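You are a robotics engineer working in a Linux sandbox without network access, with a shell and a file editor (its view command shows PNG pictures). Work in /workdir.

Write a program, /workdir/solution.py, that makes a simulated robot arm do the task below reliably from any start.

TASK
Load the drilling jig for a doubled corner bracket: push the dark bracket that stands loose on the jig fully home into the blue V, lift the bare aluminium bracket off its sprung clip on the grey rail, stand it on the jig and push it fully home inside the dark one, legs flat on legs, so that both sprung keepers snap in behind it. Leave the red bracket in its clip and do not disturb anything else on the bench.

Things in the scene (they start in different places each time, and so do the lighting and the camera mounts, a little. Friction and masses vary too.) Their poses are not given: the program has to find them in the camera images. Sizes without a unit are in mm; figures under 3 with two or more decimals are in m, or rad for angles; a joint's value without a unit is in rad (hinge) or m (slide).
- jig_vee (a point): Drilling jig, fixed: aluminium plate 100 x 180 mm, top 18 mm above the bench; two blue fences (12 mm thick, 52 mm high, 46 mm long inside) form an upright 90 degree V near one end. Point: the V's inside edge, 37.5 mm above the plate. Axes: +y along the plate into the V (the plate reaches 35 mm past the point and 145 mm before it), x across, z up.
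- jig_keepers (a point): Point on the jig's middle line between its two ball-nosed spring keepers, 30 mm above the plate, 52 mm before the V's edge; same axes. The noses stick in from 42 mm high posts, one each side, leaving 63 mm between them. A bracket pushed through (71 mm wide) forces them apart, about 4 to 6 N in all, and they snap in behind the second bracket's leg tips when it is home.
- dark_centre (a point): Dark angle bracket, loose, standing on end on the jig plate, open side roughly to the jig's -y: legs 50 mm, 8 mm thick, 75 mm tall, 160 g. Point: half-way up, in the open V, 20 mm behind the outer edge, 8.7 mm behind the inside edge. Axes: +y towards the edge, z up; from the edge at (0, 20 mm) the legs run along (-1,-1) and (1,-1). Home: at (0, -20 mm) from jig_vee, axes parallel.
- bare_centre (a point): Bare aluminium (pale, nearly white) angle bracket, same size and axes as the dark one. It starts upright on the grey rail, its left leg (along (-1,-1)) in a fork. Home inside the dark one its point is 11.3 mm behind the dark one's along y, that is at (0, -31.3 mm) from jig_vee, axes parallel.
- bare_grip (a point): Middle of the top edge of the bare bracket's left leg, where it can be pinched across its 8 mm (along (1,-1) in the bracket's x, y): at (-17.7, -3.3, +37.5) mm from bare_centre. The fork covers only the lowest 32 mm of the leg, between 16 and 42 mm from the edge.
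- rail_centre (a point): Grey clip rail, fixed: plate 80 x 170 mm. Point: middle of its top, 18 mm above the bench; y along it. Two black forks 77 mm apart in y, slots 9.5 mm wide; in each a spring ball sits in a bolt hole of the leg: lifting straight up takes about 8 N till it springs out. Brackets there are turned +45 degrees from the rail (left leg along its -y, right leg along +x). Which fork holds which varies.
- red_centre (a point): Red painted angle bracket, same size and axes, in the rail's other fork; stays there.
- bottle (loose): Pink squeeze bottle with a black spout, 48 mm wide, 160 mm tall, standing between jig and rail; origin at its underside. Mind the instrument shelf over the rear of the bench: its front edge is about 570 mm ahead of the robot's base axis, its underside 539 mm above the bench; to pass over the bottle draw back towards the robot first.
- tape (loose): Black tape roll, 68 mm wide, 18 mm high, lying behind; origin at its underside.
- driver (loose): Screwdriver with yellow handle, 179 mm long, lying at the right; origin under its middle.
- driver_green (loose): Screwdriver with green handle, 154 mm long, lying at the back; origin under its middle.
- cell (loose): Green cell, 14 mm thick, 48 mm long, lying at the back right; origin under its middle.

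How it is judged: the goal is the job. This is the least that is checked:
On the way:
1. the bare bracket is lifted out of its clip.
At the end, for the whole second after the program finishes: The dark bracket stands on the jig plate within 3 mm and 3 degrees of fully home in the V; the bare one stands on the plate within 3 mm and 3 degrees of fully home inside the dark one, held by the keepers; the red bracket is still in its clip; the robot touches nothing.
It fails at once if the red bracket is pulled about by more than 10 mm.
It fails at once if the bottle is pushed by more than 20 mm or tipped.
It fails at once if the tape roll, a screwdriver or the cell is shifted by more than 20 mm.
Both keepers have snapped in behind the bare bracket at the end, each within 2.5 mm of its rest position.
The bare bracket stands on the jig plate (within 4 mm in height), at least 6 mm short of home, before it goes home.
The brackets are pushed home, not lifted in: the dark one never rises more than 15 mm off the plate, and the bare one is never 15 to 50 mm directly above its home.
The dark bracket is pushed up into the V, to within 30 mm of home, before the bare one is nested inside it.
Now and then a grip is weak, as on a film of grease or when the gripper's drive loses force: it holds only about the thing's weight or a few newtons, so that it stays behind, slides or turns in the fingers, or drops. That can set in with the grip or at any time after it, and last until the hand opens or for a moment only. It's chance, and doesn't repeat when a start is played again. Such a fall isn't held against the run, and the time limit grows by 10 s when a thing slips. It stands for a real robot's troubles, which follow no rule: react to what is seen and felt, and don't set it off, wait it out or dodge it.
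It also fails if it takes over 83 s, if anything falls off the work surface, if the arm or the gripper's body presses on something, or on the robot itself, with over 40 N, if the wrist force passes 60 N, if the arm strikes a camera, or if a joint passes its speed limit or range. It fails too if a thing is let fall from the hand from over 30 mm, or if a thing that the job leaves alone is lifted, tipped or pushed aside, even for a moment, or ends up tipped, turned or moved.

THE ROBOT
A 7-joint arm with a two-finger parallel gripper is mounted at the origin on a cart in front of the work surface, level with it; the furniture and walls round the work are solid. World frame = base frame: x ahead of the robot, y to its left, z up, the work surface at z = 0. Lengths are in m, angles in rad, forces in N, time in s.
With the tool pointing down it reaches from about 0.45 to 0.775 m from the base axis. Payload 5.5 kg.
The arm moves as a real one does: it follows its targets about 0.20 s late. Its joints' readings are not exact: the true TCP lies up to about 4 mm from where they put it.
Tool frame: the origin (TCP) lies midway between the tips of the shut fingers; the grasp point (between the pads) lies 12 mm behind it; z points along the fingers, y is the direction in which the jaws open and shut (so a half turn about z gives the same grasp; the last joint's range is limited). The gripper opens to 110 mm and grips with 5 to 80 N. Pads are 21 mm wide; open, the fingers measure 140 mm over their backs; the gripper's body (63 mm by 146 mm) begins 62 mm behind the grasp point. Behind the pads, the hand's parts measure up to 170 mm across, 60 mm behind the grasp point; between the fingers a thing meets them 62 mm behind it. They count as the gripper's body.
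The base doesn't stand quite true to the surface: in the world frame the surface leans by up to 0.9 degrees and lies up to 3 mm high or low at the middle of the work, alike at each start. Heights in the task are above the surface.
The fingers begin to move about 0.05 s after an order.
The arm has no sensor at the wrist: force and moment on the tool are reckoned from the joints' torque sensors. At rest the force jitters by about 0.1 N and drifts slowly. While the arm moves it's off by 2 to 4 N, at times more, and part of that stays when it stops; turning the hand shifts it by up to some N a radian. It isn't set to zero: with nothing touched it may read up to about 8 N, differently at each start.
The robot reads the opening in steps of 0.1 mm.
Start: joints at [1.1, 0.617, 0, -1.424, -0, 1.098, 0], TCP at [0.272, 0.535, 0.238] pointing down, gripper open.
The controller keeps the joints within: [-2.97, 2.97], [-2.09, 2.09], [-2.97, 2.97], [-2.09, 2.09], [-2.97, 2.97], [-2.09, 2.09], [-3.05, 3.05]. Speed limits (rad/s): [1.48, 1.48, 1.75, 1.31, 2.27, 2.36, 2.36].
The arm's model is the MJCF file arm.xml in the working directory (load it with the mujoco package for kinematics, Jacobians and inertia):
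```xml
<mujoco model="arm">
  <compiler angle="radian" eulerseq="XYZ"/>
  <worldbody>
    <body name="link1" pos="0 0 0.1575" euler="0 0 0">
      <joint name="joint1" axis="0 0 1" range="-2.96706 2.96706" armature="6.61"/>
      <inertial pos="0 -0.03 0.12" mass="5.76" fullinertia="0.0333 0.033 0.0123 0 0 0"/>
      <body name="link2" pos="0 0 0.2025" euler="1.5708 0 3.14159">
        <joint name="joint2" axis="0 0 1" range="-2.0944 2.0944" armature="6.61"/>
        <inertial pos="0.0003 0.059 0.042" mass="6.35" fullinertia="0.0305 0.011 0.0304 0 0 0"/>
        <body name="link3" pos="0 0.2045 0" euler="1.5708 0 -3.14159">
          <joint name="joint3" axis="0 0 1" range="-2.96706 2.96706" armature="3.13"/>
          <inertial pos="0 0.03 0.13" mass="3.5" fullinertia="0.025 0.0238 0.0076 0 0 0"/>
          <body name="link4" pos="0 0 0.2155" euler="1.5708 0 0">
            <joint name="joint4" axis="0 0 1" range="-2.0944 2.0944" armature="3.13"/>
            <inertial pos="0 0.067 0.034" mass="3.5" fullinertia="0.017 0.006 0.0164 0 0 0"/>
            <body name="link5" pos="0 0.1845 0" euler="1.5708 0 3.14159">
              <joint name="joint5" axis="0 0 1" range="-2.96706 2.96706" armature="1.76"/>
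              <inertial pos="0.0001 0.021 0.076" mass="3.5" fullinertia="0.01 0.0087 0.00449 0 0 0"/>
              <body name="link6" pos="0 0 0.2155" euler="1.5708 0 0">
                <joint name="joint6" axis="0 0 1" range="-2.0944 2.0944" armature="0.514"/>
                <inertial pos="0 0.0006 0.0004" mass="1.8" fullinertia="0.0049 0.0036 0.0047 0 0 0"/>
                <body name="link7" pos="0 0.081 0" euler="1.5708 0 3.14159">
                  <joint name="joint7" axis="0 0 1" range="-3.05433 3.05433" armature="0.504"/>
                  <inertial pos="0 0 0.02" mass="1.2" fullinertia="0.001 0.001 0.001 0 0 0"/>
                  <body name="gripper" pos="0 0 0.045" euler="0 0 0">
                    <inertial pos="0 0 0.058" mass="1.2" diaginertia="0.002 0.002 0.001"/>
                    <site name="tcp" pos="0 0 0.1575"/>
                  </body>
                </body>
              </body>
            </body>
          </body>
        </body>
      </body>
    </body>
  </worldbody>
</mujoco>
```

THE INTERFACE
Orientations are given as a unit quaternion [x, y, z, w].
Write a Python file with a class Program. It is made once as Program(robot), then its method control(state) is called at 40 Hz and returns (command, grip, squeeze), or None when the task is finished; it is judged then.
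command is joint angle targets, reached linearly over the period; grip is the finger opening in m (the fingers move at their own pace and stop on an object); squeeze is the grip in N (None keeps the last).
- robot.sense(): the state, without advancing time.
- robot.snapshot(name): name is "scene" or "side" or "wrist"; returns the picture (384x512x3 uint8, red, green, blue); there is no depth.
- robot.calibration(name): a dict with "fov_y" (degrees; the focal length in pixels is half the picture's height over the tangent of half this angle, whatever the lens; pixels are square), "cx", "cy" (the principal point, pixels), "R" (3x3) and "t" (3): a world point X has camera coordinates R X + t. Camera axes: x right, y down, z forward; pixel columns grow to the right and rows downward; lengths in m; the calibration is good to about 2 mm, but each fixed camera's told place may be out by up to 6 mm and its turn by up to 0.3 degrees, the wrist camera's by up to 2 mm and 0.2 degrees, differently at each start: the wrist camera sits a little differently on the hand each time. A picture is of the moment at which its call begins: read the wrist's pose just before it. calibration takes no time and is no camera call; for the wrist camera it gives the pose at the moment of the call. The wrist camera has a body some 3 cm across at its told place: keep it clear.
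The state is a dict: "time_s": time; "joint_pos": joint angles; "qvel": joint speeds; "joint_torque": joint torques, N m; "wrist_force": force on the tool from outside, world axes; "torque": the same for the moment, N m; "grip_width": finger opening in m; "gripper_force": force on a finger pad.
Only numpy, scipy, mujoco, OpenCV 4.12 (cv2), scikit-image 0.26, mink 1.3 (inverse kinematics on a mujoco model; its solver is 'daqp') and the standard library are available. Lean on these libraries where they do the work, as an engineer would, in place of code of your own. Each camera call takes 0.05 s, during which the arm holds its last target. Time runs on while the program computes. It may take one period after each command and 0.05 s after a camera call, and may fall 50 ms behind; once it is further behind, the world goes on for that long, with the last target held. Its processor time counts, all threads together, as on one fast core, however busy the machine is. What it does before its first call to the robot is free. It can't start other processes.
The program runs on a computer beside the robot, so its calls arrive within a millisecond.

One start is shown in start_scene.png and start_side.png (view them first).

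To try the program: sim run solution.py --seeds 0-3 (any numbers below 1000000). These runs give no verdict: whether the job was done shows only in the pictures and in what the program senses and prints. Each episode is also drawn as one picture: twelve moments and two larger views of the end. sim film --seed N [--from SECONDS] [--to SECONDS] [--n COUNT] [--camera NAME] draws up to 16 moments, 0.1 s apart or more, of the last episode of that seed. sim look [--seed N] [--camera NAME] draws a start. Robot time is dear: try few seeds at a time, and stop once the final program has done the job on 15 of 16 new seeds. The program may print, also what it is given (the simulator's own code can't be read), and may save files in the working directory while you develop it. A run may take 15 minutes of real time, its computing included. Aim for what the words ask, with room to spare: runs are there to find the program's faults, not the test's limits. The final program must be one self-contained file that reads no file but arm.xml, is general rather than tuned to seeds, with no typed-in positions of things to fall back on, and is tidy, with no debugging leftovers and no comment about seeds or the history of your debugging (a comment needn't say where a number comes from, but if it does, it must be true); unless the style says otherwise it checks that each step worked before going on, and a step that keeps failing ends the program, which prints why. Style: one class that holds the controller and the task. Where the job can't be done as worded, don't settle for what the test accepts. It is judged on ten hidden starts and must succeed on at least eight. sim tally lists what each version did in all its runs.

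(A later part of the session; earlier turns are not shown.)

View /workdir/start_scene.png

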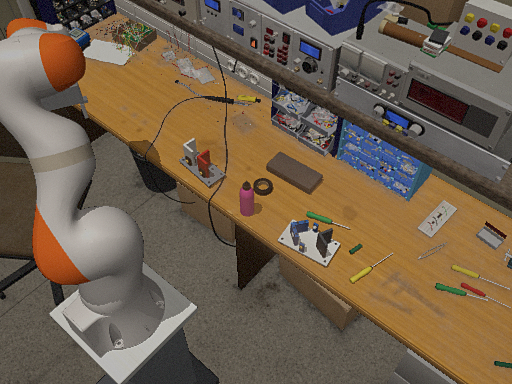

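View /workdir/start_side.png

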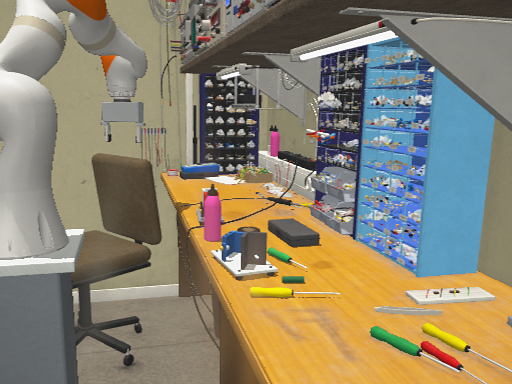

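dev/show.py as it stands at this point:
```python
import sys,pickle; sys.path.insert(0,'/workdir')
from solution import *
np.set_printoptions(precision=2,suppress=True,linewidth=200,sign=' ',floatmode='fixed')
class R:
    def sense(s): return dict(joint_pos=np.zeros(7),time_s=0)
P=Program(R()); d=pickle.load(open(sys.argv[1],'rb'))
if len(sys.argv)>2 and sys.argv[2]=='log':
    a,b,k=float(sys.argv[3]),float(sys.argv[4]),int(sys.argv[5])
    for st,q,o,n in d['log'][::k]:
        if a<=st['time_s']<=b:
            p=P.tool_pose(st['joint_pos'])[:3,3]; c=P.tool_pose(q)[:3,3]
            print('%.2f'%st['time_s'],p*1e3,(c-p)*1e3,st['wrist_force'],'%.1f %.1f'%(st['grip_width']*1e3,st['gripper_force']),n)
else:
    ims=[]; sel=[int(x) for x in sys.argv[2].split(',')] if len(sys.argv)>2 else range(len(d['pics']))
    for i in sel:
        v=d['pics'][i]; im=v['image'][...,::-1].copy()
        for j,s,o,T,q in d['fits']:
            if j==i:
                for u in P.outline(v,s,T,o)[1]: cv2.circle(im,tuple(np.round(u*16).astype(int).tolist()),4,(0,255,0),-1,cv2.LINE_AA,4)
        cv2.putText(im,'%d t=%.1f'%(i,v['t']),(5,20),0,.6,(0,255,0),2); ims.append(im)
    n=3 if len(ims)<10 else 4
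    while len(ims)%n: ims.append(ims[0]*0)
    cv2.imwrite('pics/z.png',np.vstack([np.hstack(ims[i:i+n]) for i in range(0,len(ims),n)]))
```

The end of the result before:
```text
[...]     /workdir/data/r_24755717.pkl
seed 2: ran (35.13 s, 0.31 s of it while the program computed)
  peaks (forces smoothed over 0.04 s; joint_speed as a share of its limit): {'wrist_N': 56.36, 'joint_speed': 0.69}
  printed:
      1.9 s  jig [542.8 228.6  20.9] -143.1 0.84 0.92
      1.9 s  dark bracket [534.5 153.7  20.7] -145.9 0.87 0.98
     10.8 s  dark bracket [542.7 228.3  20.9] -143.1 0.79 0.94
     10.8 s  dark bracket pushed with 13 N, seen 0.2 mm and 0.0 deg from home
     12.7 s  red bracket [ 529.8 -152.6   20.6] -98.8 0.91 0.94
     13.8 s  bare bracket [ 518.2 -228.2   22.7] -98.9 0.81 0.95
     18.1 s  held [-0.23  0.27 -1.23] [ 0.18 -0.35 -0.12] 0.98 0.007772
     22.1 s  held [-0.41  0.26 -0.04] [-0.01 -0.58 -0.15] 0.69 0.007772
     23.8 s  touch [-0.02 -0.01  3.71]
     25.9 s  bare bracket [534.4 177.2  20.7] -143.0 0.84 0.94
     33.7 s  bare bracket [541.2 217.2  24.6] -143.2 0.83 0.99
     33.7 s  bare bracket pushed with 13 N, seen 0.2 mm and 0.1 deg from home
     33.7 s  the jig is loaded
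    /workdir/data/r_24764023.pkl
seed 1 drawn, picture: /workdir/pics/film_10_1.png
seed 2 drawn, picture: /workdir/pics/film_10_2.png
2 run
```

```bash
cd /workdir; python dev/show.py data/r_24764023.pkl; python dev/show.py data/r_24764023.pkl log 4 24.5 3
```

View /workdir/pics/z.png

View /workdir/pics/film_10_2.png

```text
4.01 [ 531.19  119.39   53.09] [ -0.14  -0.03 -12.44] [-0.06 -1.49 -2.30] 0.4 0.0 seat/push/settle
4.08 [ 531.06  119.36   47.53] [-0.01 -0.01 -6.87] [ 0.43 -1.89 -2.30] 0.4 0.0 seat/push/settle
4.16 [ 531.00  119.34   44.16] [ 0.05  0.01 -3.50] [-0.17 -2.31 -1.89] 0.4 0.0 seat/push/settle
4.23 [ 531.00  119.34   42.38] [ 0.04  0.01 -1.73] [-0.51 -1.66 -1.02] 0.4 0.0 seat/push/settle
4.31 [ 531.02  119.35   41.49] [ 0.03  0.01 -0.84] [ 0.05 -1.73 -0.91] 0.4 0.0 seat/push/settle
4.38 [ 531.03  119.35   41.06] [ 0.02  0.00 -0.40] [ 0.58 -1.71 -0.61] 0.4 0.0 seat/push/settle
4.46 [ 531.04  119.35   40.85] [ 0.12  0.56 -0.19] [ 0.66 -1.44 -0.41] 0.4 0.0 seat/push/move
4.53 [ 531.04  119.44   40.75] [ 0.58  2.86 -0.09] [ 0.55 -1.47 -0.36] 0.4 0.0 seat/push/move
4.61 [ 531.13  119.87   40.70] [ 0.98  5.38 -0.03] [ 0.68 -1.91 -0.51] 0.4 0.0 seat/push/move
4.68 [ 531.42  121.22   40.68] [ 1.09  7.00 -0.00] [ 0.46 -2.39 -0.48] 0.4 0.0 seat/push/move
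4.76 [ 531.78  123.33   40.68] [ 1.10  7.87  0.01] [ 0.70 -1.88 -1.47] 0.4 0.0 seat/push/move
4.83 [ 532.16  125.84   40.68] [ 1.07  8.34  0.01] [ 0.80 -2.51 -1.34] 0.4 0.4 seat/push/move
4.91 [ 532.55  128.58   40.69] [ 1.05  8.58  0.01] [ 0.78 -2.86 -1.28] 0.4 0.5 seat/push/move
4.98 [ 532.92  131.45   40.70] [ 1.05  8.68  0.01] [ 0.59 -2.83 -1.38] 0.4 0.5 seat/push/move
5.06 [ 533.29  134.38   40.71] [ 1.05  8.73  0.01] [ 0.06 -2.62 -1.82] 0.4 0.6 seat/push/move
5.13 [ 533.66  137.33   40.71] [ 1.03  8.76  0.00] [ 0.01 -2.90 -1.68] 0.4 0.6 seat/push/move
5.21 [ 534.03  140.30   40.72] [ 1.02  8.77  0.00] [-0.54 -2.99 -1.21] 0.4 0.6 seat/push/move
5.28 [ 534.39  143.27   40.73] [ 1.04  8.77  0.00] [-0.69 -2.87 -1.30] 0.4 0.6 seat/push/move
5.36 [ 534.76  146.24   40.74] [ 1.04  8.77  0.00] [-1.45 -2.72 -0.73] 0.4 0.7 seat/push/move
5.43 [ 535.13  149.22   40.74] [ 1.02  8.78  0.00] [-1.46 -2.23 -0.60] 0.4 0.7 seat/push/move
5.51 [ 535.50  152.20   40.75] [ 1.02  8.78  0.00] [-1.67 -2.66 -1.05] 0.4 0.7 seat/push/move
5.58 [ 535.86  155.17   40.76] [ 1.04  8.78 -0.00] [-1.85 -2.19 -1.03] 0.4 0.7 seat/push/move
5.66 [ 536.22  158.15   40.76] [ 1.04  8.78  0.00] [-1.20 -2.59 -1.13] 0.4 0.7 seat/push/move
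5.73 [ 536.59  161.13   40.77] [ 1.02  8.78 -0.00] [-0.81 -3.25 -0.72] 0.4 0.7 seat/push/move
5.81 [ 536.96  164.11   40.78] [ 1.04  8.78  0.00] [-1.14 -2.97 -0.47] 0.4 0.7 seat/push/move
5.88 [ 537.32  167.08   40.79] [ 1.10  8.77  0.00] [-1.10 -3.13 -0.55] 0.4 0.7 seat/push/move
5.96 [ 537.70  170.06   40.79] [ 1.15  8.77  0.01] [-1.34 -2.34 -0.68] 0.4 0.7 seat/push/move
6.03 [ 538.10  173.04   40.80] [ 1.16  8.64  0.01] [-1.03 -2.20 -0.98] 0.4 0.7 seat/push/move
6.11 [ 538.50  176.00   40.81] [ 0.95  7.14  0.00] [-1.56 -2.60 -1.01] 0.4 1.5 seat/push/move
6.18 [ 538.83  178.60   40.79] [ 0.67  4.79  0.02] [-1.37 -5.16 -0.28] 0.4 2.3 seat/push/move
6.26 [ 539.13  180.67   40.81] [ 0.53  3.82  0.01] [-0.20 -3.97 -1.02] 0.4 1.7 seat/push/move
6.33 [ 539.32  182.10   40.81] [ 0.55  3.87  0.01] [ 0.32 -3.89 -1.69] 0.4 1.0 seat/push/move
6.41 [ 539.50  183.37   40.82] [ 0.58  4.09  0.01] [-0.06 -3.18 -1.95] 0.4 0.6 seat/push/move
6.48 [ 539.70  184.74   40.82] [ 0.59  4.20  0.01] [-0.56 -2.31 -2.91] 0.4 0.0 seat/push/move
6.56 [ 539.91  186.16   40.82] [ 0.60  4.27  0.01] [-0.77 -2.64 -2.81] 0.4 0.0 seat/push/move
6.63 [ 540.11  187.60   40.83] [ 0.61  4.31  0.01] [-1.07 -2.20 -2.66] 0.4 0.0 seat/push/move
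6.71 [ 540.32  189.06   40.83] [ 0.62  4.33  0.01] [-0.44 -2.39 -3.22] 0.4 0.0 seat/push/move
6.78 [ 540.53  190.53   40.84] [ 0.62  4.34  0.01] [ 0.06 -2.76 -2.97] 0.4 0.2 seat/push/move
6.86 [ 540.74  191.99   40.84] [ 0.61  4.35  0.02] [-0.38 -2.53 -2.48] 0.4 0.3 seat/push/move
6.93 [ 540.94  193.45   40.84] [ 0.51  3.63  0.02] [-0.37 -2.34 -2.69] 0.4 0.3 seat/push/move
7.01 [ 541.14  194.86   40.84] [ 0.31  2.25  0.01] [-0.42 -2.51 -2.02] 0.4 0.3 seat/push/settle
7.08 [ 541.28  195.90   40.85] [ 0.17  1.21  0.01] [-0.78 -2.59 -2.38] 0.4 0.3 seat/push/settle
7.16 [ 541.36  196.48   40.85] [ 0.09  0.69  0.01] [-0.81 -2.45 -2.07] 0.4 0.4 seat/push/press
7.23 [ 541.41  196.78   40.85] [ 0.05  0.59  0.00] [-1.20 -2.57 -2.03] 0.4 0.4 seat/push/press
7.31 [ 541.43  196.98   40.85] [ 0.03  0.59  0.00] [-1.25 -2.54 -1.88] 0.4 0.4 seat/push/press
7.38 [ 541.44  197.16   40.86] [ 0.01  0.60  0.00] [-1.17 -2.27 -2.06] 0.4 0.4 seat/push/press
7.46 [ 541.45  197.35   40.86] [ 0.01  0.61  0.00] [-1.27 -2.18 -2.12] 0.4 0.4 seat/push/press
7.53 [ 541.45  197.54   40.86] [ 0.01  0.62  0.00] [-1.26 -2.40 -2.01] 0.4 0.4 seat/push/press
7.61 [ 541.45  197.74   40.86] [ 0.00  0.63  0.00] [-1.31 -2.31 -1.90] 0.4 0.4 seat/push/press
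7.68 [ 541.46  197.94   40.86] [-0.00  0.62  0.00] [-1.44 -2.51 -2.06] 0.4 0.4 seat/push/press
7.76 [ 541.45  198.13   40.86] [-0.00  0.62  0.00] [-1.41 -2.47 -2.20] 0.4 0.4 seat/push/press
7.83 [ 541.46  198.33   40.86] [-0.01  0.62 -0.00] [-1.26 -2.35 -2.28] 0.4 0.4 seat/push/press
7.91 [ 541.46  198.53   40.86] [-0.01  0.62 -0.00] [-1.25 -2.44 -2.38] 0.4 0.4 seat/push/press
7.98 [ 541.43  198.67   40.86] [ 0.01  0.67  0.01] [-1.96 -4.28 -1.33] 0.4 1.4 seat/push/press
8.06 [ 541.39  198.75   40.85] [ 0.04  0.74  0.01] [-2.65 -5.51 -0.46] 0.4 2.2 seat/push/press
8.13 [ 541.34  198.83   40.84] [ 0.06  0.79  0.02] [-3.01 -7.23  0.09] 0.4 3.1 seat/push/press
8.21 [ 541.33  198.86   40.83] [ 0.04  0.87  0.03] [-3.14 -8.93  0.62] 0.4 3.9 seat/push/press
8.28 [ 541.32  198.89   40.83] [ 0.03  0.93  0.03] [ -3.05 -10.56   1.03] 0.4 4.7 seat/push/press
8.36 [ 541.31  198.91   40.83] [ 0.01  0.97  0.04] [ -2.98 -11.76   1.13] 0.4 5.5 seat/push/press
8.43 [ 541.30  198.93   40.82] [-0.00  1.00  0.04] [ -2.70 -12.84   1.34] 0.4 5.9 seat/push/press
8.51 [ 541.29  198.94   40.82] [-0.02  1.02  0.04] [ -2.43 -13.65   1.27] 0.4 6.2 seat/push/press
8.58 [ 541.29  198.95   40.83] [-0.03  1.03  0.04] [ -2.27 -14.15   1.22] 0.4 6.5 seat/push/press
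8.66 [ 541.29  198.96   40.83] [-0.06  0.83  0.04] [ -1.98 -14.66   1.16] 0.4 6.7 seat/push/move
8.73 [ 541.29  198.96   40.82] [-0.31 -0.99  0.03] [ -1.69 -14.51   0.89] 0.4 6.7 seat/push/move
8.81 [ 541.32  198.83   40.83] [-0.69 -3.22  0.02] [ 0.34 -9.25 -1.77] 0.4 4.5 seat/push/move
8.88 [ 541.19  198.44   40.87] [-0.65 -3.40 -0.03] [-0.41 -1.32 -2.38] 0.4 0.2 seat/push/move
8.96 [ 540.90  197.23   40.86] [-0.35 -2.19  0.79] [-0.56 -1.35 -2.99] 0.4 0.0 seat/push/rise/move
9.03 [ 540.72  196.19   40.91] [-0.12 -1.13  6.05] [-0.72 -1.39 -3.16] 0.4 0.0 seat/push/rise/move
9.11 [ 540.58  195.59   41.76] [ 0.09 -0.51 16.84] [-0.66 -0.87 -3.88] 0.4 0.0 seat/push/rise/move
9.18 [ 540.49  195.28   45.25] [ 0.19 -0.20 28.10] [-0.87 -2.14 -5.06] 0.4 0.0 seat/push/rise/move
9.26 [ 540.52  195.16   52.70] [ 0.16 -0.08 35.64] [-0.46 -1.92 -5.84] 0.4 0.0 seat/push/rise/move
9.33 [ 540.68  195.15   63.55] [-0.03 -0.07 39.00] [-0.49 -1.65 -3.98] 0.4 0.0 seat/push/rise/move
9.41 [ 540.84  195.18   76.38] [-0.26 -0.13 35.90] [-1.13 -1.57 -3.27] 0.4 0.0 seat/push/rise/move
9.48 [ 540.97  195.20   89.49] [-0.42 -0.17 26.19] [-1.37 -1.74 -1.92] 0.4 0.0 seat/push/rise/move
9.56 [ 541.02  195.21  100.52] [-0.48 -0.17 15.43] [-1.75 -2.37 -0.87] 0.4 0.0 seat/hover/move
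9.63 [ 540.95  195.18  107.85] [-0.87  0.01  8.35] [-0.91 -1.21 -0.50] 0.4 0.0 seat/hover/move
9.71 [ 540.76  195.17  111.94] [-2.95  0.75  5.55] [-0.47 -1.30 -1.53] 0.4 0.0 seat/hover/move
9.78 [ 540.22  195.24  114.23] [-7.74  2.38  6.24] [-0.37 -1.16 -2.33] 0.4 0.0 seat/hover/move
9.86 [ 538.52  195.65  116.08] [-14.43   4.61   9.07] [ 0.44 -1.46 -3.51] 0.4 0.0 seat/hover/move
9.93 [ 534.97  196.79  118.61] [-21.11   6.62  12.19] [ 0.14 -2.35 -4.35] 0.4 0.0 seat/hover/move
10.01 [ 529.02  198.71  122.20] [-25.80   7.95  14.45] [ 0.26 -2.13 -3.02] 0.4 0.0 seat/hover/move
10.08 [ 521.07  201.27  126.78] [-27.82   8.39  15.31] [ 0.26 -1.71 -4.36] 0.4 0.0 seat/hover/move
10.16 [ 511.91  204.19  131.97] [-26.52   7.78  14.38] [-0.45 -1.65 -3.43] 0.4 0.0 seat/hover/move
10.23 [ 502.54  207.11  137.18] [-21.84   6.21  11.68] [-1.24 -2.59 -2.64] 0.4 0.0 seat/hover/move
10.31 [ 494.10  209.66  141.80] [-15.21   4.20   8.04] [-0.73 -1.87 -3.12] 0.4 0.0 seat/hover/move
10.38 [ 487.64  211.55  145.30] [-9.05  2.39  4.70] [-2.21 -1.59 -2.37] 0.4 0.0 seat/hover/move
10.46 [ 483.42  212.73  147.54] [-4.83  1.21  2.46] [-1.95 -1.75 -2.82] 0.4 0.0 seat/hover/settle
10.53 [ 481.06  213.36  148.79] [-2.47  0.58  1.21] [-2.24 -2.38 -2.93] 0.4 0.0 seat/hover/settle
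10.61 [ 479.81  213.67  149.41] [-1.22  0.27  0.59] [-1.89 -2.63 -3.37] 0.4 0.0 seat/hover/settle
10.68 [ 479.18  213.81  149.72] [-0.59  0.13  0.28] [-1.11 -1.85 -3.15] 0.4 0.0 seat/hover/settle
10.76 [ 478.88  213.88  149.86] [-0.29  0.06  0.14] [-0.87 -2.16 -3.26] 0.4 0.0 seat/hover/settle
10.88 [ 478.67  213.92  149.96] [-0.12 -0.14  0.10] [-1.03 -2.37 -3.31] 0.4 0.0 find_bare/hover/move
10.96 [ 478.63  213.92  149.98] [-0.53 -2.42  1.03] [-0.76 -2.42 -3.37] 0.4 0.0 find_bare/hover/move
11.03 [ 478.55  213.62  150.11] [ -2.06 -10.38   4.34] [-0.74 -2.08 -3.58] 0.4 0.0 find_bare/hover/move
11.11 [ 478.09  211.86  150.83] [ -4.92 -25.19  10.49] [-0.70 -0.29 -3.38] 0.4 0.0 find_bare/hover/move
11.18 [ 477.03  206.35  153.17] [ -8.94 -43.21  17.79] [-0.77  1.07 -3.89] 0.4 0.0 find_bare/hover/move
11.26 [ 474.93  195.06  157.89] [-12.80 -58.71  23.59] [-0.71  1.62 -3.58] 0.4 0.0 find_bare/hover/move
11.33 [ 471.69  177.69  165.07] [-14.81 -68.94  25.43] [-1.31 -0.68 -3.39] 0.4 0.0 find_bare/hover/move
11.41 [ 467.57  155.68  173.76] [-14.20 -75.19  22.73] [-1.71 -0.39 -2.12] 0.4 0.0 find_bare/hover/move
11.48 [ 463.26  130.80  182.38] [-11.51 -79.39  16.90] [-1.50 -1.67 -2.42] 0.4 0.0 find_bare/hover/move
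11.56 [ 459.53  104.16  189.48] [ -8.18 -82.44  10.48] [-2.79 -0.58 -2.50] 0.4 0.0 find_bare/hover/move
11.63 [ 456.89   76.35  194.35] [ -5.56 -84.53   5.65] [-1.97 -0.25 -2.15] 0.4 0.0 find_bare/hover/move
11.71 [ 455.31   47.71  197.17] [ -3.98 -85.81   2.83] [-1.53 -2.08 -1.52] 0.4 0.0 find_bare/hover/move
11.78 [ 454.48   18.56  198.63] [ -3.13 -86.57   1.37] [-0.77 -1.62 -1.44] 0.4 0.0 find_bare/hover/move
11.86 [454.09 -10.87 199.37] [ -2.21 -86.15   0.07] [-2.31 -0.25 -3.18] 0.4 0.0 find_bare/hover/move
11.93 [453.93 -40.38 199.66] [  1.15 -81.36  -3.52] [-2.42 -1.20 -1.84] 0.4 0.0 find_bare/hover/move
12.01 [454.31 -69.16 199.23] [  7.89 -69.31 -10.30] [-1.75 -3.03 -1.81] 0.4 0.0 find_bare/hover/move
12.08 [456.22 -95.26 197.23] [ 14.75 -51.04 -17.27] [-2.17 -3.85 -2.93] 0.4 0.0 find_bare/hover/move
12.16 [ 460.34 -116.26  192.76] [ 17.24 -31.86 -19.66] [-3.00 -3.37 -1.80] 0.4 0.0 find_bare/hover/move
12.23 [ 466.03 -130.76  186.45] [ 14.20 -17.38 -16.10] [-1.12 -3.91 -2.27] 0.4 0.0 find_bare/hover/move
12.31 [ 471.62 -139.28  180.14] [  8.96  -8.85 -10.14] [-0.35 -3.48 -3.38] 0.4 0.0 find_bare/hover/settle
12.38 [ 475.66 -143.74  175.49] [ 4.91 -4.39 -5.49] [-1.02 -2.55 -2.49] 0.4 0.0 find_bare/hover/settle
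12.46 [ 478.05 -145.98  172.81] [ 2.52 -2.15 -2.81] [-1.29 -2.40 -2.46] 0.4 0.0 find_bare/hover/settle
12.53 [ 479.30 -147.08  171.36] [ 1.27 -1.05 -1.36] [-1.35 -2.22 -2.64] 0.4 0.0 find_bare/hover/settle
12.61 [ 479.95 -147.62  170.66] [ 0.63 -0.51 -0.66] [-1.66 -2.30 -2.83] 0.4 0.0 find_bare/hover/settle
12.68 [ 480.27 -147.88  170.32] [ 0.30 -0.24 -0.32] [-1.96 -2.35 -2.25] 0.4 0.0 find_bare/hover/settle
12.88 [ 480.53 -148.09  170.05] [-0.04 -0.54 -0.24] [-2.17 -2.31 -2.22] 0.4 0.0 find_bare/hover/move
12.95 [ 480.55 -148.14  170.01] [-0.65 -4.35 -1.70] [-2.01 -2.20 -2.12] 0.4 0.0 find_bare/hover/move
13.03 [ 480.49 -148.72  169.77] [ -2.26 -14.72  -5.68] [-1.81 -1.23 -2.02] 0.4 0.0 find_bare/hover/move
13.10 [ 480.14 -151.48  168.70] [ -4.95 -30.34 -11.72] [-1.20 -0.35 -1.51] 0.4 0.0 find_bare/hover/move
13.18 [ 479.17 -158.66  165.93] [ -7.86 -43.30 -16.81] [-1.91  0.49 -0.88] 0.4 0.0 find_bare/hover/move
13.25 [ 477.30 -171.13  161.08] [ -9.13 -45.51 -17.75] [-1.54  0.29 -1.05] 0.4 0.0 find_bare/hover/move
13.32 [ 474.63 -186.69  155.11] [ -7.93 -36.73 -14.45] [-1.22 -1.92 -2.39] 0.4 0.0 find_bare/hover/move
13.40 [ 471.71 -201.30  149.43] [ -5.35 -23.73  -9.40] [-2.35 -4.09 -2.95] 0.4 0.0 find_bare/hover/move
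13.47 [ 469.36 -212.02  145.25] [ -3.02 -13.09  -5.25] [-2.94 -3.31 -3.23] 0.4 0.0 find_bare/hover/settle
13.55 [ 467.87 -218.42  142.67] [-1.52 -6.69 -2.67] [-2.88 -2.34 -2.66] 0.4 0.0 find_bare/hover/settle
13.62 [ 467.08 -221.80  141.32] [-0.74 -3.30 -1.32] [-1.43 -1.44 -3.16] 0.4 0.0 find_bare/hover/settle
13.70 [ 466.70 -223.50  140.64] [-0.35 -1.61 -0.64] [-0.86 -1.21 -3.11] 0.4 0.0 find_bare/hover/settle
13.78 [ 466.51 -224.33  140.31] [-0.17 -0.78 -0.31] [-0.70 -0.92 -3.34] 0.4 0.0 find_bare/hover/settle
13.85 [ 466.43 -224.73  140.15] [-0.08 -0.38 -0.15] [-0.53 -1.18 -3.22] 0.4 0.0 fetch/move
13.97 [ 466.37 -225.00  140.04] [ 0.18 -0.22 -0.16] [-0.48 -0.96 -3.47] 3.5 0.0 fetch/move
14.05 [ 466.38 -225.06  140.01] [ 1.13 -0.68 -0.68] [-0.51 -0.84 -3.44] 22.4 0.0 fetch/move
14.12 [ 466.54 -225.18  139.90] [ 3.24 -1.80 -1.87] [-0.74 -0.60 -3.30] 28.4 0.0 fetch/move
14.20 [ 467.23 -225.56  139.52] [ 6.11 -3.38 -3.55] [-0.79 -0.76 -2.69] 29.6 0.0 fetch/move
14.28 [ 468.75 -226.41  138.65] [ 8.91 -4.90 -5.20] [-1.79 -1.15 -3.63] 29.9 0.0 fetch/move
14.35 [ 471.29 -227.81  137.21] [10.89 -5.99 -6.39] [-2.13 -1.25 -2.63] 30.0 0.0 fetch/move
14.43 [ 474.68 -229.67  135.26] [12.03 -6.62 -7.09] [-1.43 -1.22 -2.62] 30.0 0.0 fetch/move
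14.50 [ 478.61 -231.83  132.98] [12.63 -6.95 -7.46] [-1.46 -1.81 -2.73] 30.0 0.0 fetch/move
14.57 [ 482.82 -234.14  130.48] [12.96 -7.14 -7.61] [-1.65  0.13 -1.78] 30.0 0.0 fetch/move
14.65 [ 487.22 -236.56  127.95] [13.11 -7.22 -7.74] [-0.09 -1.21 -2.18] 30.0 0.0 fetch/move
14.72 [ 491.69 -239.02  125.36] [13.20 -7.26 -7.81] [-0.39 -1.45 -3.33] 30.0 0.0 fetch/move
14.80 [ 496.21 -241.50  122.73] [13.20 -7.27 -7.82] [-2.21 -0.97 -3.20] 30.0 0.0 fetch/move
14.88 [ 500.74 -244.00  120.08] [12.73 -7.01 -7.56] [-0.43 -1.00 -1.80] 30.0 0.0 fetch/move
14.95 [ 505.22 -246.47  117.47] [11.23 -6.18 -6.71] [ 0.07 -0.41 -2.81] 30.0 0.0 fetch/move
15.03 [ 509.40 -248.77  115.02] [ 8.66 -4.76 -5.22] [-1.30 -0.62 -2.72] 30.0 0.0 fetch/move
15.10 [ 512.87 -250.67  112.92] [ 5.70 -3.15 -3.42] [-1.22  0.62 -2.83] 30.0 0.0 fetch/move
15.18 [ 515.39 -252.06  111.39] [ 3.25 -1.79 -1.93] [-1.40 -0.63 -2.33] 30.0 0.0 fetch/settle
15.25 [ 516.93 -252.91  110.45] [ 1.70 -0.94 -0.99] [ 0.07 -0.15 -2.61] 30.0 0.0 fetch/settle
15.32 [ 517.78 -253.37  109.95] [ 0.87 -0.48 -1.30] [-0.19  0.55 -2.45] 30.0 0.0 fetch/move
15.40 [ 518.22 -253.62  109.63] [ 0.44 -0.24 -5.44] [ 0.50  0.34 -1.71] 30.0 0.0 fetch/move
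15.47 [ 518.49 -253.77  108.72] [  0.18  -0.10 -11.77] [ 0.03  0.70 -0.10] 30.0 0.0 fetch/move
15.55 [ 518.66 -253.86  105.97] [  0.01  -0.01 -16.51] [-0.13  0.85  0.13] 30.0 0.0 fetch/move
15.62 [ 518.74 -253.89  101.18] [ -0.07   0.03 -19.23] [-0.19  0.59 -1.13] 30.0 0.0 fetch/move
15.70 [ 518.76 -253.91   95.08] [ -0.09   0.04 -20.62] [ 0.28 -0.44 -1.34] 30.0 0.0 fetch/move
15.78 [ 518.76 -253.91   88.27] [ -0.10   0.05 -20.93] [-0.14  0.05 -2.22] 30.0 0.0 fetch/move
15.85 [ 518.76 -253.91   81.14] [ -0.12   0.06 -17.97] [-0.48  1.13 -1.90] 30.0 0.0 fetch/move
15.93 [ 518.72 -253.88   74.28] [ -0.08   0.04 -11.83] [-0.43  1.38 -2.03] 30.0 0.0 fetch/settle
16.00 [ 518.63 -253.84   68.98] [ 0.00 -0.01 -6.52] [-0.35  0.12 -1.35] 30.0 0.0 fetch/settle
16.07 [ 518.59 -253.82   65.77] [ 0.05 -0.03 -3.31] [-0.63  0.37 -1.30] 30.0 0.0 fetch/settle
16.15 [ 518.59 -253.83   64.09] [ 0.04 -0.02 -1.63] [-0.42  0.23 -1.45] 30.0 0.0 fetch/settle
16.23 [ 518.61 -253.83   63.25] [ 0.03 -0.01 -0.79] [ 0.07 -0.03 -1.09] 30.0 0.0 fetch/settle
16.30 [ 518.62 -253.84   62.84] [ 0.01 -0.01 -0.38] [ 0.30 -0.03 -1.19] 30.0 0.0 fetch/settle
16.38 [ 518.63 -253.84   62.64] [ 0.01 -0.00 -0.18] [ 0.31  0.01 -1.43] 30.0 0.0 fetch/settle
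16.45 [ 518.63 -253.85   62.55] [ 0.00 -0.00 -0.09] [ 0.33  0.12 -1.37] 13.3 0.0 fetch/settle
16.52 [ 518.88 -253.91   62.73] [-0.24  0.07 -0.27] [-0.10  0.86  6.88] 7.8 69.9 fetch/settle
16.60 [ 518.88 -253.90   62.73] [-0.24  0.05 -0.27] [-0.40  0.76  6.78] 7.8 69.9 fetch/settle
16.68 [ 518.87 -253.90   62.73] [-0.24  0.05 -0.27] [-0.49  0.74  6.95] 7.8 69.9 fetch/settle
16.75 [ 518.87 -253.90   62.73] [-0.24  0.05 -0.27] [-0.48  0.76  7.02] 7.8 69.9 fetch/settle
16.82 [ 518.87 -253.90   62.73] [-0.24  0.05 -0.27] [-0.59  0.77  7.07] 7.8 69.9 fetch/press
16.90 [ 518.87 -253.90   62.73] [-0.25  0.05 -0.22] [-0.54  0.73  7.08] 7.8 69.9 fetch/move
16.98 [ 518.87 -253.90   62.73] [-0.24  0.05  1.23] [-0.43  0.76  6.91] 7.8 69.9 fetch/move
17.05 [ 518.87 -253.86   62.85] [-0.23  0.01  4.61] [ 1.48  0.73  1.39] 7.8 69.9 fetch/move
17.12 [ 518.62 -253.81   63.60] [ 0.01 -0.04  7.61] [ 0.50  0.00 -4.91] 7.8 69.9 fetch/move
17.20 [ 518.68 -253.82   65.58] [-0.04 -0.04  9.38] [ 3.72 -0.41 -9.71] 7.8 69.9 fetch/move
17.27 [ 518.90 -253.86   68.53] [-0.26  0.01 10.18] [ 4.94 -0.71 -7.37] 7.8 69.9 fetch/move
17.35 [ 518.99 -253.90   71.91] [-0.36  0.05 10.55] [ 4.20 -0.34 -6.22] 7.8 69.9 fetch/move
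17.43 [ 519.01 -253.91   75.46] [-0.37  0.06 10.75] [ 4.65 -0.71 -7.21] 7.8 69.9 fetch/move
17.50 [ 519.02 -253.92   79.11] [-0.38  0.06 10.84] [ 4.95 -1.07 -6.55] 7.8 69.9 fetch/move
17.57 [ 518.71 -253.85   82.75] [-0.07 -0.00 10.96] [ 0.08 -0.22 -6.11] 7.8 69.9 fetch/move
17.65 [ 518.60 -253.83   86.43] [ 0.04 -0.02 11.03] [ 0.71 -0.23 -5.91] 7.8 69.9 fetch/move
17.73 [ 518.60 -253.84   90.17] [ 0.03 -0.01 10.79] [ 0.19 -0.45 -5.70] 7.8 69.9 fetch/move
17.80 [ 518.60 -253.84   93.90] [ 0.02 -0.01  8.52] [-0.52 -0.16 -5.04] 7.8 69.9 fetch/move
17.88 [ 518.62 -253.85   97.31] [-0.00  0.00  5.15] [-0.29 -0.16 -4.92] 7.8 69.9 fetch/settle
17.95 [ 518.64 -253.86   99.71] [-0.01  0.01  2.75] [-0.27 -0.40 -5.09] 7.8 69.9 fetch/settle
18.02 [ 518.62 -253.85  101.05] [ 0.00  0.00  1.41] [ 0.26 -0.48 -4.98] 7.8 69.9 fetch/settle
18.10 [ 518.60 -253.83  101.73] [ 0.03 -0.01  0.72] [ 0.18 -0.22 -4.91] 7.8 69.9 fetch/settle
18.23 [ 518.57 -253.82  102.19] [ 0.85 -0.03  0.27] [ 0.36 -0.06 -4.66] 7.8 69.9 fetch/move
18.30 [ 518.64 -253.80  102.29] [ 6.13 -0.12  0.17] [ 0.01  0.20 -4.62] 7.8 69.9 fetch/move
18.38 [ 519.49 -253.83  102.34] [16.96 -0.15  0.12] [-1.22  0.69 -4.18] 7.8 69.9 fetch/move
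18.45 [ 523.01 -253.95  102.38] [28.20 -0.05  0.09] [-2.71 -0.06 -3.94] 7.8 69.9 fetch/move
18.52 [ 530.55 -254.09  102.41] [ 35.68   0.09   0.06] [-1.77 -0.17 -5.42] 7.8 69.9 fetch/move
18.60 [ 541.48 -254.21  102.40] [ 39.76   0.22   0.07] [-1.60 -0.00 -5.06] 7.8 69.9 fetch/move
18.68 [ 554.46 -254.32  102.42] [ 41.78   0.33   0.04] [-0.02 -1.94 -4.13] 7.8 69.9 fetch/move
18.75 [ 568.48 -254.39  102.42] [41.41  0.82 -0.25] [-1.32  0.21 -5.39] 7.8 69.9 fetch/move
18.82 [ 582.92 -254.38  102.39] [35.53  2.81 -1.68] [-0.22 -0.72 -4.50] 7.8 69.9 fetch/move
18.90 [ 596.51 -253.99  102.12] [24.54  6.16 -4.23] [ 0.25 -0.58 -4.76] 7.8 69.9 fetch/move
18.98 [ 607.16 -252.60  101.16] [14.04  9.23 -6.65] [ 0.49 -0.73 -4.25] 7.8 69.9 fetch/move
19.05 [ 613.90 -250.02   99.32] [ 7.30 11.13 -8.22] [-0.14 -2.42 -4.89] 7.8 69.9 fetch/move
19.12 [ 617.55 -246.54   96.71] [ 3.65 12.15 -9.03] [-0.69 -1.96 -4.62] 7.8 69.9 fetch/move
19.20 [ 619.38 -242.54   93.73] [ 1.82 12.74 -9.42] [-0.59 -1.54 -4.52] 7.8 69.9 fetch/move
19.27 [ 620.31 -238.30   90.53] [ 0.92 14.76 -9.08] [-0.85 -2.21 -4.20] 7.8 69.9 fetch/move
19.35 [ 620.70 -233.71   87.26] [ 0.59 20.63 -7.33] [-0.52 -2.97 -4.66] 7.8 69.9 fetch/move
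19.43 [ 620.97 -228.00   84.34] [ 0.36 28.96 -4.81] [-0.82 -3.72 -5.68] 7.8 69.9 fetch/move
19.50 [ 621.12 -219.79   82.14] [ 0.20 35.74 -2.70] [-1.20 -3.15 -5.22] 7.8 69.9 fetch/move
19.57 [ 621.29 -208.81   80.79] [ 0.03 39.75 -1.44] [-3.06 -2.98 -4.85] 7.8 69.9 fetch/move
19.65 [ 621.45 -195.88   80.05] [-0.13 41.83 -0.79] [-2.23 -2.33 -4.71] 7.8 69.9 fetch/move
19.73 [ 621.57 -181.91   79.64] [-0.25 42.85 -0.48] [-1.59 -3.39 -4.68] 7.8 69.9 fetch/move
19.80 [ 621.64 -167.41   79.39] [-0.32 43.35 -0.33] [-1.74 -1.84 -4.75] 7.8 69.9 fetch/move
19.88 [ 621.67 -152.66   79.23] [-0.36 43.59 -0.25] [-2.00 -2.29 -5.12] 7.8 69.9 fetch/move
19.95 [ 621.69 -137.78   79.11] [-0.38 43.71 -0.22] [-0.89 -1.50 -5.52] 7.8 69.9 fetch/move
20.02 [ 621.70 -122.84   79.00] [-0.38 43.77 -0.21] [-1.62 -2.41 -5.37] 7.8 69.9 fetch/move
20.10 [ 621.70 -107.88   78.90] [-0.39 43.80 -0.20] [-2.98 -2.44 -5.12] 7.8 69.9 fetch/move
20.18 [621.69 -92.90  78.81] [-0.38 43.82 -0.20] [-2.21 -2.55 -5.61] 7.8 69.9 fetch/move
20.25 [621.69 -77.91  78.71] [-0.38 43.84 -0.20] [-1.49 -2.16 -5.74] 7.8 69.9 fetch/move
20.32 [621.69 -62.93  78.62] [-0.38 43.85 -0.20] [-1.68 -2.66 -4.84] 7.8 69.9 fetch/move
20.40 [621.70 -47.95  78.54] [-0.39 43.86 -0.20] [-1.31 -2.40 -5.23] 7.8 69.9 fetch/move
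20.48 [621.70 -32.96  78.45] [-0.39 43.87 -0.21] [-0.73 -2.29 -4.82] 7.8 69.9 fetch/move
20.55 [621.68 -17.98  78.35] [-0.37 43.88 -0.20] [-0.94 -2.58 -5.43] 7.8 69.9 fetch/move
20.62 [621.68  -2.99  78.25] [-0.37 43.90 -0.20] [-1.88 -2.37 -5.26] 7.8 69.9 fetch/move
20.70 [ 621.65   11.99   78.16] [-0.34 43.91 -0.20] [-1.25 -2.50 -4.77] 7.8 69.9 fetch/move
20.77 [ 621.68   26.98   78.07] [-0.37 43.92 -0.20] [-1.49 -2.45 -4.59] 7.8 69.9 fetch/move
20.85 [ 621.68   41.96   77.98] [-0.40 43.91 -0.20] [-1.91 -2.78 -5.05] 7.8 69.9 fetch/move
20.93 [ 621.68   56.95   77.89] [-1.92 42.83 -0.19] [-2.40 -1.19 -4.21] 7.8 69.9 fetch/move
21.00 [ 621.53   71.84   77.80] [-8.43 37.96 -0.17] [-0.98 -1.07 -4.46] 7.8 69.9 fetch/move
21.07 [ 620.22   85.97   77.70] [-19.39  29.56  -0.12] [ 0.20  0.23 -5.23] 7.8 69.9 fetch/move
21.15 [ 615.82   97.91   77.60] [-29.34  21.75  -0.04] [ 0.25 -1.44 -4.39] 7.8 69.9 fetch/move
21.23 [ 607.70  106.94   77.53] [-35.67  16.78   0.01] [-0.83 -0.90 -4.42] 7.8 69.9 fetch/move
21.30 [ 596.70  113.68   77.47] [-39.12  14.11   0.03] [ 0.42 -1.16 -5.89] 7.8 69.9 fetch/move
21.38 [ 584.02  119.10   77.45] [-40.90  12.74   0.03] [ 0.29 -1.51 -5.13] 7.8 69.9 fetch/move
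21.45 [ 570.46  123.84   77.43] [-41.13  12.43  -0.22] [-0.72 -1.56 -4.53] 7.8 69.9 fetch/move
21.52 [ 556.49  128.26   77.39] [-36.60  14.81  -2.02] [-1.04 -1.56 -4.07] 7.8 69.9 fetch/move
21.60 [ 542.99  132.89   77.07] [-25.92  19.08  -5.25] [-1.41 -2.68 -4.05] 7.8 69.9 fetch/move
21.68 [ 531.98  138.67   75.89] [-14.56  19.31  -6.73] [-1.91 -2.14 -3.32] 7.8 69.9 fetch/move
21.75 [ 524.89  145.49   73.77] [-7.29 13.91 -5.25] [-2.53 -1.20 -4.23] 7.8 69.9 fetch/move
21.82 [ 521.12  151.49   71.60] [-3.52  7.95 -3.09] [-0.66 -1.47 -5.21] 7.8 69.9 fetch/settle
21.90 [ 519.27  155.34   70.11] [-1.67  4.10 -1.61] [-0.38 -2.51 -5.23] 7.8 69.9 fetch/settle
21.98 [ 518.35  157.40   69.27] [-0.74  2.04 -0.77] [-0.02 -3.15 -4.98] 7.8 69.9 fetch/settle
22.05 [ 517.92  158.43   68.85] [-0.31  1.00 -0.34] [ 0.23 -3.50 -5.29] 7.8 69.9 fetch/settle
22.18 [ 517.64  159.13   68.56] [-0.11  0.28 -0.63] [ 0.41 -3.04 -4.82] 7.8 69.9 fetch/move
22.25 [ 517.59  159.28   68.46] [-0.35  0.01 -2.94] [ 0.41 -2.91 -4.55] 7.8 69.9 fetch/move
22.32 [ 517.54  159.34   67.93] [-0.62 -0.18 -4.92] [ 0.46 -2.92 -4.16] 7.8 69.9 fetch/move
22.40 [ 517.38  159.30   66.57] [-0.55 -0.18 -4.27] [ 0.54 -3.23 -4.30] 7.8 69.9 fetch/move
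22.48 [ 517.11  159.23   64.87] [-0.28 -0.11 -2.65] [-0.49 -3.62 -4.87] 7.8 69.9 fetch/press
22.55 [ 517.01  159.18   63.82] [-0.18 -0.06 -1.51] [-6.40 -6.38 29.85] 7.8 70.0 fetch/press
22.62 [ 517.05  159.18   63.73] [-0.22 -0.06 -1.19] [-12.39  -7.71  46.59] 7.8 70.0 fetch/press
22.70 [ 517.06  159.18   63.69] [-0.23 -0.06 -0.93] [-14.48  -7.91  52.66] 7.8 70.0 fetch/press
22.77 [ 517.06  159.18   63.70] [-0.23 -0.06 -0.71] [-13.93  -7.88  50.62] 7.8 70.0 fetch/press
22.85 [ 517.06  159.17   63.73] [-0.23 -0.05 -0.52] [-12.25  -7.39  44.68] 7.8 70.0 fetch/press
22.93 [ 517.02  159.14   63.77] [-0.19 -0.03 -0.33] [-10.33  -6.96  37.50] 7.8 70.0 fetch/press
23.00 [ 517.02  159.12   63.81] [-0.19 -0.00 -0.14] [-7.89 -6.44 29.19] 7.8 70.0 fetch/press
23.07 [ 517.01  159.11   63.85] [-0.18  0.01  0.04] [-5.27 -5.69 20.28] 7.8 70.0 fetch/press
23.15 [ 516.99  159.10   63.89] [-0.16  0.01  0.21] [-2.97 -4.85 11.57] 7.8 70.0 fetch/press
23.23 [ 516.95  159.10   63.94] [-0.12  0.01  0.26] [-1.35 -4.20  4.07] 7.8 70.0 fetch/press
23.30 [ 516.89  159.09   64.00] [-0.06  0.03  0.21] [-0.49 -3.86 -1.25] 7.8 70.0 fetch/press
23.38 [ 516.84  159.09   64.05] [-0.01  0.03  0.12] [-0.48 -3.26 -4.12] 7.8 70.0 fetch/press
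23.45 [ 516.78  159.10   64.07] [ 0.05  0.02  0.03] [-0.70 -3.35 -4.55] 7.8 70.0 fetch/press
23.52 [ 516.77  159.10   64.08] [ 0.06  0.02 -0.04] [-0.70 -3.44 -4.49] 7.8 70.0 fetch/press
23.60 [ 516.77  159.10   64.06] [ 0.06  0.01 -0.08] [-0.76 -3.41 -4.49] 7.8 70.0 fetch/press
23.68 [ 516.79  159.11   64.03] [ 0.04  0.01 -0.11] [-0.58 -3.23 -3.45] 7.8 70.0 fetch/press
23.75 [ 516.81  159.12   64.01] [ 0.02  0.00 -0.12] [-0.70 -3.30 -2.01] 7.8 70.0 fetch/press
23.82 [ 516.83  159.12   63.99] [ 0.00 -0.01 -0.11] [-1.01 -3.35 -0.57] 7.8 70.0 fetch/settle
23.90 [ 516.85  159.12   63.97] [-0.02 -0.01 -0.09] [-0.96 -3.33 -2.37] 10.7 0.0 fetch/settle
23.98 [ 516.83  159.12   63.91] [-0.00 -0.00 -0.03] [-0.74 -3.25 -2.41] 18.1 0.0 fetch/settle
24.05 [ 516.83  159.12   63.89] [ 0.00 -0.00 -0.01] [-0.70 -3.20 -2.33] 19.6 0.0 fetch/settle
24.12 [ 516.83  159.11   63.88] [-0.00  0.00  0.04] [-0.63 -3.19 -2.27] 20.0 0.0 fetch/rise/move
24.20 [ 516.83  159.12   63.88] [ 0.02  0.00  1.87] [-0.70 -3.21 -2.34] 20.0 0.0 fetch/rise/move
24.27 [ 516.80  159.11   64.06] [ 0.12  0.04  9.19] [-0.60 -3.34 -2.83] 20.0 0.0 fetch/rise/move
24.35 [ 516.76  159.09   65.57] [  0.21   0.06  20.85] [-0.76 -3.53 -3.98] 20.0 0.0 fetch/rise/move
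24.43 [ 516.74  159.09   70.32] [  0.21   0.06  30.44] [-0.83 -2.74 -4.67] 20.0 0.0 fetch/rise/move
24.50 [ 516.85  159.13   79.00] [  0.02   0.00  32.14] [-0.51 -1.81 -4.64] 20.0 0.0 fetch/rise/move
```

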